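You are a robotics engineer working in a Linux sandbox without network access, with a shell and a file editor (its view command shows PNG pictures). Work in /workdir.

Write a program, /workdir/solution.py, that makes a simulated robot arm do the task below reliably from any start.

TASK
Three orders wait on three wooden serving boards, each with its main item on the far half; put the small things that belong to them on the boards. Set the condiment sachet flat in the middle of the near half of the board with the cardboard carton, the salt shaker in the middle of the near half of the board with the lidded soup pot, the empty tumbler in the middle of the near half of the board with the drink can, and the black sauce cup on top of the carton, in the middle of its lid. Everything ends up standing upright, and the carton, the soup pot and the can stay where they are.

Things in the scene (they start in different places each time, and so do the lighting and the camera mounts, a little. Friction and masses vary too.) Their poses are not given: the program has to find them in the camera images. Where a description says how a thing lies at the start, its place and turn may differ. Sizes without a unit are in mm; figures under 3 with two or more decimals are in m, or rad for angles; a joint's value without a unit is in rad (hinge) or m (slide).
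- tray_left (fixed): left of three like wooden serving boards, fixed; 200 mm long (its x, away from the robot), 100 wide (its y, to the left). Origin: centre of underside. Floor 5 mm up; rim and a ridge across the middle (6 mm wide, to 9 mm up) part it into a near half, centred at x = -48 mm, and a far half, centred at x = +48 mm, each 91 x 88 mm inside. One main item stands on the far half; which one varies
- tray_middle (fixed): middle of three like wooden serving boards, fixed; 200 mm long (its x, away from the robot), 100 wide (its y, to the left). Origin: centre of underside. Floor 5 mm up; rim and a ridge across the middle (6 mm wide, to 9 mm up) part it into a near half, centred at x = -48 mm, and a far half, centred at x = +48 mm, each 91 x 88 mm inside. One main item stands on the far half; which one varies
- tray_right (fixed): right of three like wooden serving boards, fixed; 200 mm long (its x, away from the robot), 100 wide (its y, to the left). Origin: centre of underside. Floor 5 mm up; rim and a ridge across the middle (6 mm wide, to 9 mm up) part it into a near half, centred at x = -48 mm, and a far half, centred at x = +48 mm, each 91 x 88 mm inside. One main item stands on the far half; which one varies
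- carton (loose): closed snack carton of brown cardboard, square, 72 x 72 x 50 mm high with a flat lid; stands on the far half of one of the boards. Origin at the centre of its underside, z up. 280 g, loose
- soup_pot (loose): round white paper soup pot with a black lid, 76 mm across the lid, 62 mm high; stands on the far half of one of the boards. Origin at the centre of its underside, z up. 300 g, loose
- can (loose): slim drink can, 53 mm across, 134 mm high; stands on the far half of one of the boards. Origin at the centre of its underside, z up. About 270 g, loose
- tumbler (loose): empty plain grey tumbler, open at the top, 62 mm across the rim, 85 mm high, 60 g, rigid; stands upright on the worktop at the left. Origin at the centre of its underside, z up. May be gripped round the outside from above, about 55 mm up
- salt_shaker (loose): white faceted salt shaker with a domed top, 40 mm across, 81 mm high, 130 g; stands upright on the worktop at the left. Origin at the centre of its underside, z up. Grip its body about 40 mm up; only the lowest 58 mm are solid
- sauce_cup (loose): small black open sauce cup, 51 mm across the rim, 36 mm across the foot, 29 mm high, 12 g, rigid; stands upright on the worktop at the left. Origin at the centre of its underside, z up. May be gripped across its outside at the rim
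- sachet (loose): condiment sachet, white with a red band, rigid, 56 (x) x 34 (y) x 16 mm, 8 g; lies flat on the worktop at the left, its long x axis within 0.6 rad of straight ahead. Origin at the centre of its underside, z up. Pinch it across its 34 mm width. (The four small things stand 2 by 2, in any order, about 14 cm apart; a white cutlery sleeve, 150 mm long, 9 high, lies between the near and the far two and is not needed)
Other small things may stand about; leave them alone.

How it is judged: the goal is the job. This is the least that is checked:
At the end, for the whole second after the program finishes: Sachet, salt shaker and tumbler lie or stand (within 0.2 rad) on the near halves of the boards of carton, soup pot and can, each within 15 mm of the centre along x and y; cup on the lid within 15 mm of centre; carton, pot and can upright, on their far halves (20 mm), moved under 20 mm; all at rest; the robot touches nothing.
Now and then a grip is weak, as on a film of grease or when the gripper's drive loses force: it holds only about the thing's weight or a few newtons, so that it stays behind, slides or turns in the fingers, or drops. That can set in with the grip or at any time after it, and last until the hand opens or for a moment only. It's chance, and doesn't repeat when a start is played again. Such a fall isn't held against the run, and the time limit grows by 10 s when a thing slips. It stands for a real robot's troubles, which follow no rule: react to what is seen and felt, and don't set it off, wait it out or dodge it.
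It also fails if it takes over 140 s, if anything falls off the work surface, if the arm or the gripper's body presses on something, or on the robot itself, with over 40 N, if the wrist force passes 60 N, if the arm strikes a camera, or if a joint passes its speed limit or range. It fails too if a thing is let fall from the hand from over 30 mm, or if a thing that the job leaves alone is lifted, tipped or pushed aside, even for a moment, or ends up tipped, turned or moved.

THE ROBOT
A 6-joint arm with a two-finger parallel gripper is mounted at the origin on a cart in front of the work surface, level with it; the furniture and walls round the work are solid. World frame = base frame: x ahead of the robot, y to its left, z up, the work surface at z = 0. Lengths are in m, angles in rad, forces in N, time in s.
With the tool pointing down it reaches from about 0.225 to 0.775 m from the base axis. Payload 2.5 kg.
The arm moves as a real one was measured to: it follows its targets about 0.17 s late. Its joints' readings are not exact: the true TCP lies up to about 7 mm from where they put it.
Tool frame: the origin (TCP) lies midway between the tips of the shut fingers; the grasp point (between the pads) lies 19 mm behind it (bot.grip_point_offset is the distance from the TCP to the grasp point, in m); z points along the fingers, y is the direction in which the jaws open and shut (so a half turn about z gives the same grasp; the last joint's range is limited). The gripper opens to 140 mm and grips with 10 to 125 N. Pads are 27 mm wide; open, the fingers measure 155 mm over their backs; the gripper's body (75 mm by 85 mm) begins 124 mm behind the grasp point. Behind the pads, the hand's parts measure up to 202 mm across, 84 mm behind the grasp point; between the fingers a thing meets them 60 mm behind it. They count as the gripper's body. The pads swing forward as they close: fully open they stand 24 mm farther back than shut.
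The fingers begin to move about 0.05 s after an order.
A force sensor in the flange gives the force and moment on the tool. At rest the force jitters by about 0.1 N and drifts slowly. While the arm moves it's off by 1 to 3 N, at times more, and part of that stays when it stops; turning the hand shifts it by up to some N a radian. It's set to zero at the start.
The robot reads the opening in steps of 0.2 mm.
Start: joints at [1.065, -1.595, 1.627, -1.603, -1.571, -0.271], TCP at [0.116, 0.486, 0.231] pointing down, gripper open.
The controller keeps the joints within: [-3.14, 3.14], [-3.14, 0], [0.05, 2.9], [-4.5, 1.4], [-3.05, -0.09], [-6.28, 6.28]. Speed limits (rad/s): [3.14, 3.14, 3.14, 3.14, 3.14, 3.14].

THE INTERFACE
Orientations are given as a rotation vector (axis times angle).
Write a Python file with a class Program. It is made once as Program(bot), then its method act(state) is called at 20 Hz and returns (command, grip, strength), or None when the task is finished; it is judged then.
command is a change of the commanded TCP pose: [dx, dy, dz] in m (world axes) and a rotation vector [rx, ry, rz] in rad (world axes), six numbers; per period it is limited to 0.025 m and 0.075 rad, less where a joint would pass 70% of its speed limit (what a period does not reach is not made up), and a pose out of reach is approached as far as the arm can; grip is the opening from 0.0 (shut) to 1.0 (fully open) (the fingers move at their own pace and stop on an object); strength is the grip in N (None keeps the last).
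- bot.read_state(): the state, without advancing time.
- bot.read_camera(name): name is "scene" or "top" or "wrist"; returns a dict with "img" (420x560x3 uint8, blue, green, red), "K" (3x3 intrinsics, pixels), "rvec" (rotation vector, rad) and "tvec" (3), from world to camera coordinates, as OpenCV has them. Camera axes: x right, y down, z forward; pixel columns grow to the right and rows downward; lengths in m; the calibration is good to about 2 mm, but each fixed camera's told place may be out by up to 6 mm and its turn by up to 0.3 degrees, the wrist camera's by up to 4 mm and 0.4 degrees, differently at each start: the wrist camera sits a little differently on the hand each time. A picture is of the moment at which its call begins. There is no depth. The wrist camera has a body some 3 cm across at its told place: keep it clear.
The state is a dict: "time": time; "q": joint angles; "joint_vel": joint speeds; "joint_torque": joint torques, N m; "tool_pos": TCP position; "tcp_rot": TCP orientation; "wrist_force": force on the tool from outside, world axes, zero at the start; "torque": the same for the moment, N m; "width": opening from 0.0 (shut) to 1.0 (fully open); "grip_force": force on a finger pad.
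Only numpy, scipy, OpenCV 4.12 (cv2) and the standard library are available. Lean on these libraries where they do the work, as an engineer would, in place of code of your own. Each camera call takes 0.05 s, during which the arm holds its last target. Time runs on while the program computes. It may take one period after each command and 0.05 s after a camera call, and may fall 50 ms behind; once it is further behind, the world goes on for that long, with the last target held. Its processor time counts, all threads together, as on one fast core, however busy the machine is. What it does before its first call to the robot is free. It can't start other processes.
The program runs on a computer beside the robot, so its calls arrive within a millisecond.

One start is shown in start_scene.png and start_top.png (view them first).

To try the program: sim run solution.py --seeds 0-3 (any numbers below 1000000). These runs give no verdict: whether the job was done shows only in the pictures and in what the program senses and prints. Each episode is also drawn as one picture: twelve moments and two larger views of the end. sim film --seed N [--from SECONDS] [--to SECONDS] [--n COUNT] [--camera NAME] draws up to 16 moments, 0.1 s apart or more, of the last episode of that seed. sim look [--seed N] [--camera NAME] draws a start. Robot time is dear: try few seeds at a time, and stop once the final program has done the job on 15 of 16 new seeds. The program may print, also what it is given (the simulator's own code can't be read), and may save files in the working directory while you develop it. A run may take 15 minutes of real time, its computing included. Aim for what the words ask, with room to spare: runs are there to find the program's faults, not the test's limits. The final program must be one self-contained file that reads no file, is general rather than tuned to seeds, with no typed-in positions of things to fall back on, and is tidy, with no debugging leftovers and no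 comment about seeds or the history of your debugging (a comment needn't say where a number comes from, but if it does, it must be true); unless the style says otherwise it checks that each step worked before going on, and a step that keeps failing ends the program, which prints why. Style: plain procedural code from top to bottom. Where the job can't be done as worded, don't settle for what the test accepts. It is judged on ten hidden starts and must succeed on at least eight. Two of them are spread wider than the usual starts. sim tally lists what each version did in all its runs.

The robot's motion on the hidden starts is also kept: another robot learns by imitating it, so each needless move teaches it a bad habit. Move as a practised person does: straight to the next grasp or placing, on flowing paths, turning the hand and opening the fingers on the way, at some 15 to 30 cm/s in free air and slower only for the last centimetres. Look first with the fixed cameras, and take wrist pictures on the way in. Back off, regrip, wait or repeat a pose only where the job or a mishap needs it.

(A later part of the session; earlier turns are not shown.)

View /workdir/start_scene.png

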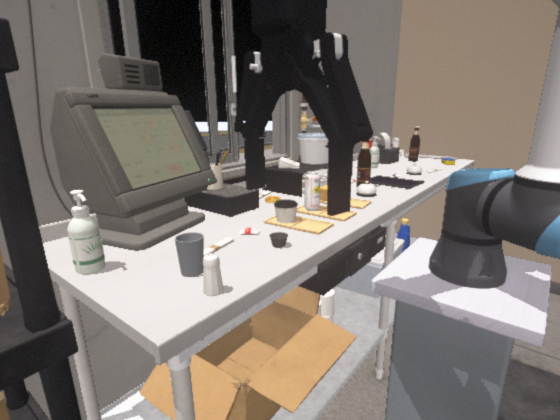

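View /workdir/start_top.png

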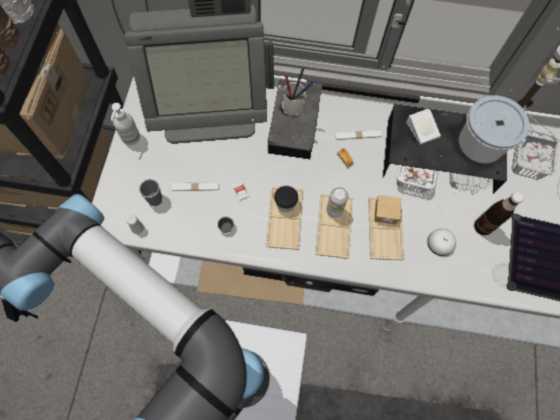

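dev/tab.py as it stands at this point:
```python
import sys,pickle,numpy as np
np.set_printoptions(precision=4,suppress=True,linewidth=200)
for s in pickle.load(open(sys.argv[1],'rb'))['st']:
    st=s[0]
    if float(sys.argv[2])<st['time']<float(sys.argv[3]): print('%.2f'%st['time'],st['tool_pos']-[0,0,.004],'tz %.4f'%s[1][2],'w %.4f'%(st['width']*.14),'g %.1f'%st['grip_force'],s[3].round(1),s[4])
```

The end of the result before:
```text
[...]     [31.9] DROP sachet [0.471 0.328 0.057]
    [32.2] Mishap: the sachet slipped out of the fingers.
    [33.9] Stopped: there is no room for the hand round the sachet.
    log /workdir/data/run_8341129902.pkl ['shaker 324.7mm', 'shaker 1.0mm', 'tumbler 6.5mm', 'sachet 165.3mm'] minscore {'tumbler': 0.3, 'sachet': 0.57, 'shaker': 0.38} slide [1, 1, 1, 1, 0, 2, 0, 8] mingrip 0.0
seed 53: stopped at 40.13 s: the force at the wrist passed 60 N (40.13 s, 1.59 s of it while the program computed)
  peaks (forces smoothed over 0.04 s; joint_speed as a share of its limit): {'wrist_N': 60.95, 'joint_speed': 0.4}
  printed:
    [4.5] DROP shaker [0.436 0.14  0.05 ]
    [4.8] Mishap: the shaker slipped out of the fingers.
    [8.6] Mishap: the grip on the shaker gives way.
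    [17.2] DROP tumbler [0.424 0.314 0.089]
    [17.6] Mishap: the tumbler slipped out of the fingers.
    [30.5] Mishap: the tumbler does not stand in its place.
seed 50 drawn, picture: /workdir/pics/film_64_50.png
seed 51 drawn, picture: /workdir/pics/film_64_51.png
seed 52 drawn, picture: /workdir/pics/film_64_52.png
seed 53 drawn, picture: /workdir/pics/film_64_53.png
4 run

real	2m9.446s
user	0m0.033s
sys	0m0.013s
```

```bash
cd /workdir; ls -la data/run_*; python3 dev/tab.py data/old/run_8168155220.pkl 13.2 13.95; echo;  python3 dev/tab.py data/old/run_8158721216.pkl 11.6 12.2; sim film --seed 53 --from 17.2 --to 40.1 --n 16 --camera scene; T0=4 T1=12 python3 dev/show.py data/run_8349475611.pkl; cp m.png m2.png;  T0=34 python3 dev/show.py data/run_8349475611.pkl; cp m.png m3.png; T0=32 python3 dev/show.py data/run_8341129902.pkl; python3 -c "
import cv2,numpy as np
cv2.imwrite('m.png',np.vstack([cv2.imread(f) for f in ('m2.png','m3.png','m.png')]))"
```

View /workdir/m.png

View /workdir/pics/film_64_53.png

```text
-rw-r--r-- 1 agent agent 37616205 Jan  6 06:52 data/run_8341129902.pkl
-rw-r--r-- 1 agent agent 45889857 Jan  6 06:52 data/run_8349475611.pkl
-rw-r--r-- 1 agent agent 67108864 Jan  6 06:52 data/run_8367943642.pkl
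13.24 [ 0.4706 -0.0591  0.0594] tz 0.0408 w 0.0344 g 14.7 [ 0.1 -0.7  0.3] True
13.29 [ 0.4704 -0.0631  0.0544] tz 0.0351 w 0.0344 g 14.7 [-0.1 -1.1 -1. ] True
13.34 [ 0.4701 -0.0656  0.0483] tz 0.0309 w 0.0344 g 14.7 [-0.  -0.4  0.4] True
13.39 [ 0.4698 -0.0671  0.0424] tz 0.0282 w 0.0344 g 14.7 [ 0.3 -0.4 -0.3] True
13.44 [ 0.4695 -0.068   0.0372] tz 0.0266 w 0.0344 g 14.7 [-0.3 -0.6 -0.5] True
13.49 [ 0.4693 -0.0685  0.0332] tz 0.0258 w 0.0344 g 14.7 [ 0.4 -0.1 -0.5] True
13.54 [ 0.4692 -0.0688  0.0302] tz 0.0251 w 0.0344 g 14.7 [ 0.2 -0.2 -0.7] True
13.59 [ 0.4692 -0.069   0.0282] tz 0.0244 w 0.0344 g 14.7 [-0.1  0.1 -0.4] True
13.64 [ 0.4692 -0.0691  0.0267] tz 0.0237 w 0.0344 g 14.7 [0.1 0.5 0.1] True
13.69 [ 0.4694 -0.0692  0.026 ] tz 0.0230 w 0.0344 g 18.1 [ 0.1  0.  -0.1] True
13.74 [ 0.4695 -0.0692  0.0258] tz 0.0260 w 0.0344 g 19.7 [-11.    4.9  31. ] False
13.79 [ 0.4695 -0.0692  0.0251] tz 0.0260 w 0.0443 g 0.0 [-14.3   6.3  39.5] False
13.84 [ 0.4693 -0.0691  0.0251] tz 0.0260 w 0.0525 g 0.0 [  3.7  -1.8 -10.1] False
13.89 [ 0.4694 -0.0692  0.0254] tz 0.0260 w 0.0530 g 0.0 [ 3.9 -1.5 -7.8] False
13.94 [ 0.4694 -0.0692  0.0256] tz 0.0260 w 0.0530 g 0.0 [ 2.7 -1.2 -6.6] False

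11.62 [0.5193 0.0798 0.0551] tz 0.0354 w 0.0344 g 15.0 [ 0.6 -0.8 -0.8] True
11.67 [0.521  0.0785 0.0488] tz 0.0311 w 0.0344 g 15.0 [0.5 0.3 0.6] True
11.72 [0.5219 0.0778 0.0427] tz 0.0281 w 0.0344 g 15.0 [ 0.3 -0.3 -0.9] True
11.77 [0.5224 0.0774 0.0374] tz 0.0265 w 0.0344 g 15.0 [ 0.6  0.3 -0.7] True
11.82 [0.5226 0.0772 0.0333] tz 0.0257 w 0.0344 g 15.0 [ 0.  -0.4 -1.1] True
11.87 [0.5228 0.0771 0.0303] tz 0.0250 w 0.0344 g 15.0 [-0.4  0.2 -1.2] True
11.92 [0.5229 0.077  0.0282] tz 0.0243 w 0.0344 g 15.0 [-0.2 -0.6 -0.5] True
11.97 [0.523  0.0769 0.0266] tz 0.0236 w 0.0344 g 17.1 [-0.1 -0.1  0. ] True
12.02 [0.5234 0.0769 0.0264] tz 0.0266 w 0.0344 g 18.3 [-4.5  1.4 16.7] False
12.07 [0.5233 0.0769 0.0258] tz 0.0266 w 0.0443 g 0.0 [-9.2  1.2 28.3] False
12.12 [0.523  0.0769 0.0258] tz 0.0266 w 0.0525 g 0.0 [ 1.7 -0.  -6.2] False
12.17 [0.523  0.0769 0.0261] tz 0.0266 w 0.0530 g 0.0 [ 1.6 -0.3 -4.5] False
picture: /workdir/pics/part_1_53.png
5.64 sight_anywhere tumbler [0.4588 0.3968 0.    ] 0.931 score 0.66 cpu 0.228 eye [0.43 0.37 0.39]
5.97 sight_thing tumbler [0.4616 0.3943 0.    ] 0.915 score 0.74 cpu 0.007 eye [0.43 0.38 0.39]
5.97 sight_anywhere tumbler [0.4617 0.3944 0.    ] 0.923 score 0.64 cpu 0.244 eye [0.43 0.38 0.39]
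6.33 sight_thing tumbler [0.4605 0.3949 0.    ] 0.923 score 0.74 cpu 0.008 eye [0.43 0.38 0.39]
34.63 sight_load cup [0.4657 0.0611 0.069 ] -0.021 score 32.00 cpu 0.004 eye [0.53 0.08 0.33]
34.63 sight_carton carton [ 0.5162 -0.1013  0.005 ] 0.187 score 0.47 cpu 0.012 eye [0.53 0.08 0.33]
36.28 sight_anywhere cup [ 0.4672 -0.0351  0.    ] 3.187 score 0.39 cpu 0.159 eye [ 0.52 -0.01  0.39]
36.53 sight_thing cup [ 0.4667 -0.0351  0.    ] 3.247 score 0.38 cpu 0.004 eye [ 0.52 -0.01  0.39]
36.53 sight_thing shaker [0.3886 0.0375 0.005 ] 0.127 score 0.50 cpu 0.008 eye [ 0.52 -0.01  0.39]
33.67 sight_anywhere sachet [0.4695 0.3105 0.    ] 0.484 score 0.56 cpu 0.072 eye [0.51 0.23 0.4 ]
33.92 sight_thing sachet [0.4695 0.3105 0.    ] 0.500 score 0.67 cpu 0.004 eye [0.51 0.23 0.4 ]
33.92 sight_thing sachet [0.4695 0.3105 0.    ] 0.500 score 0.67 cpu 0.008 eye [0.51 0.23 0.4 ]
```

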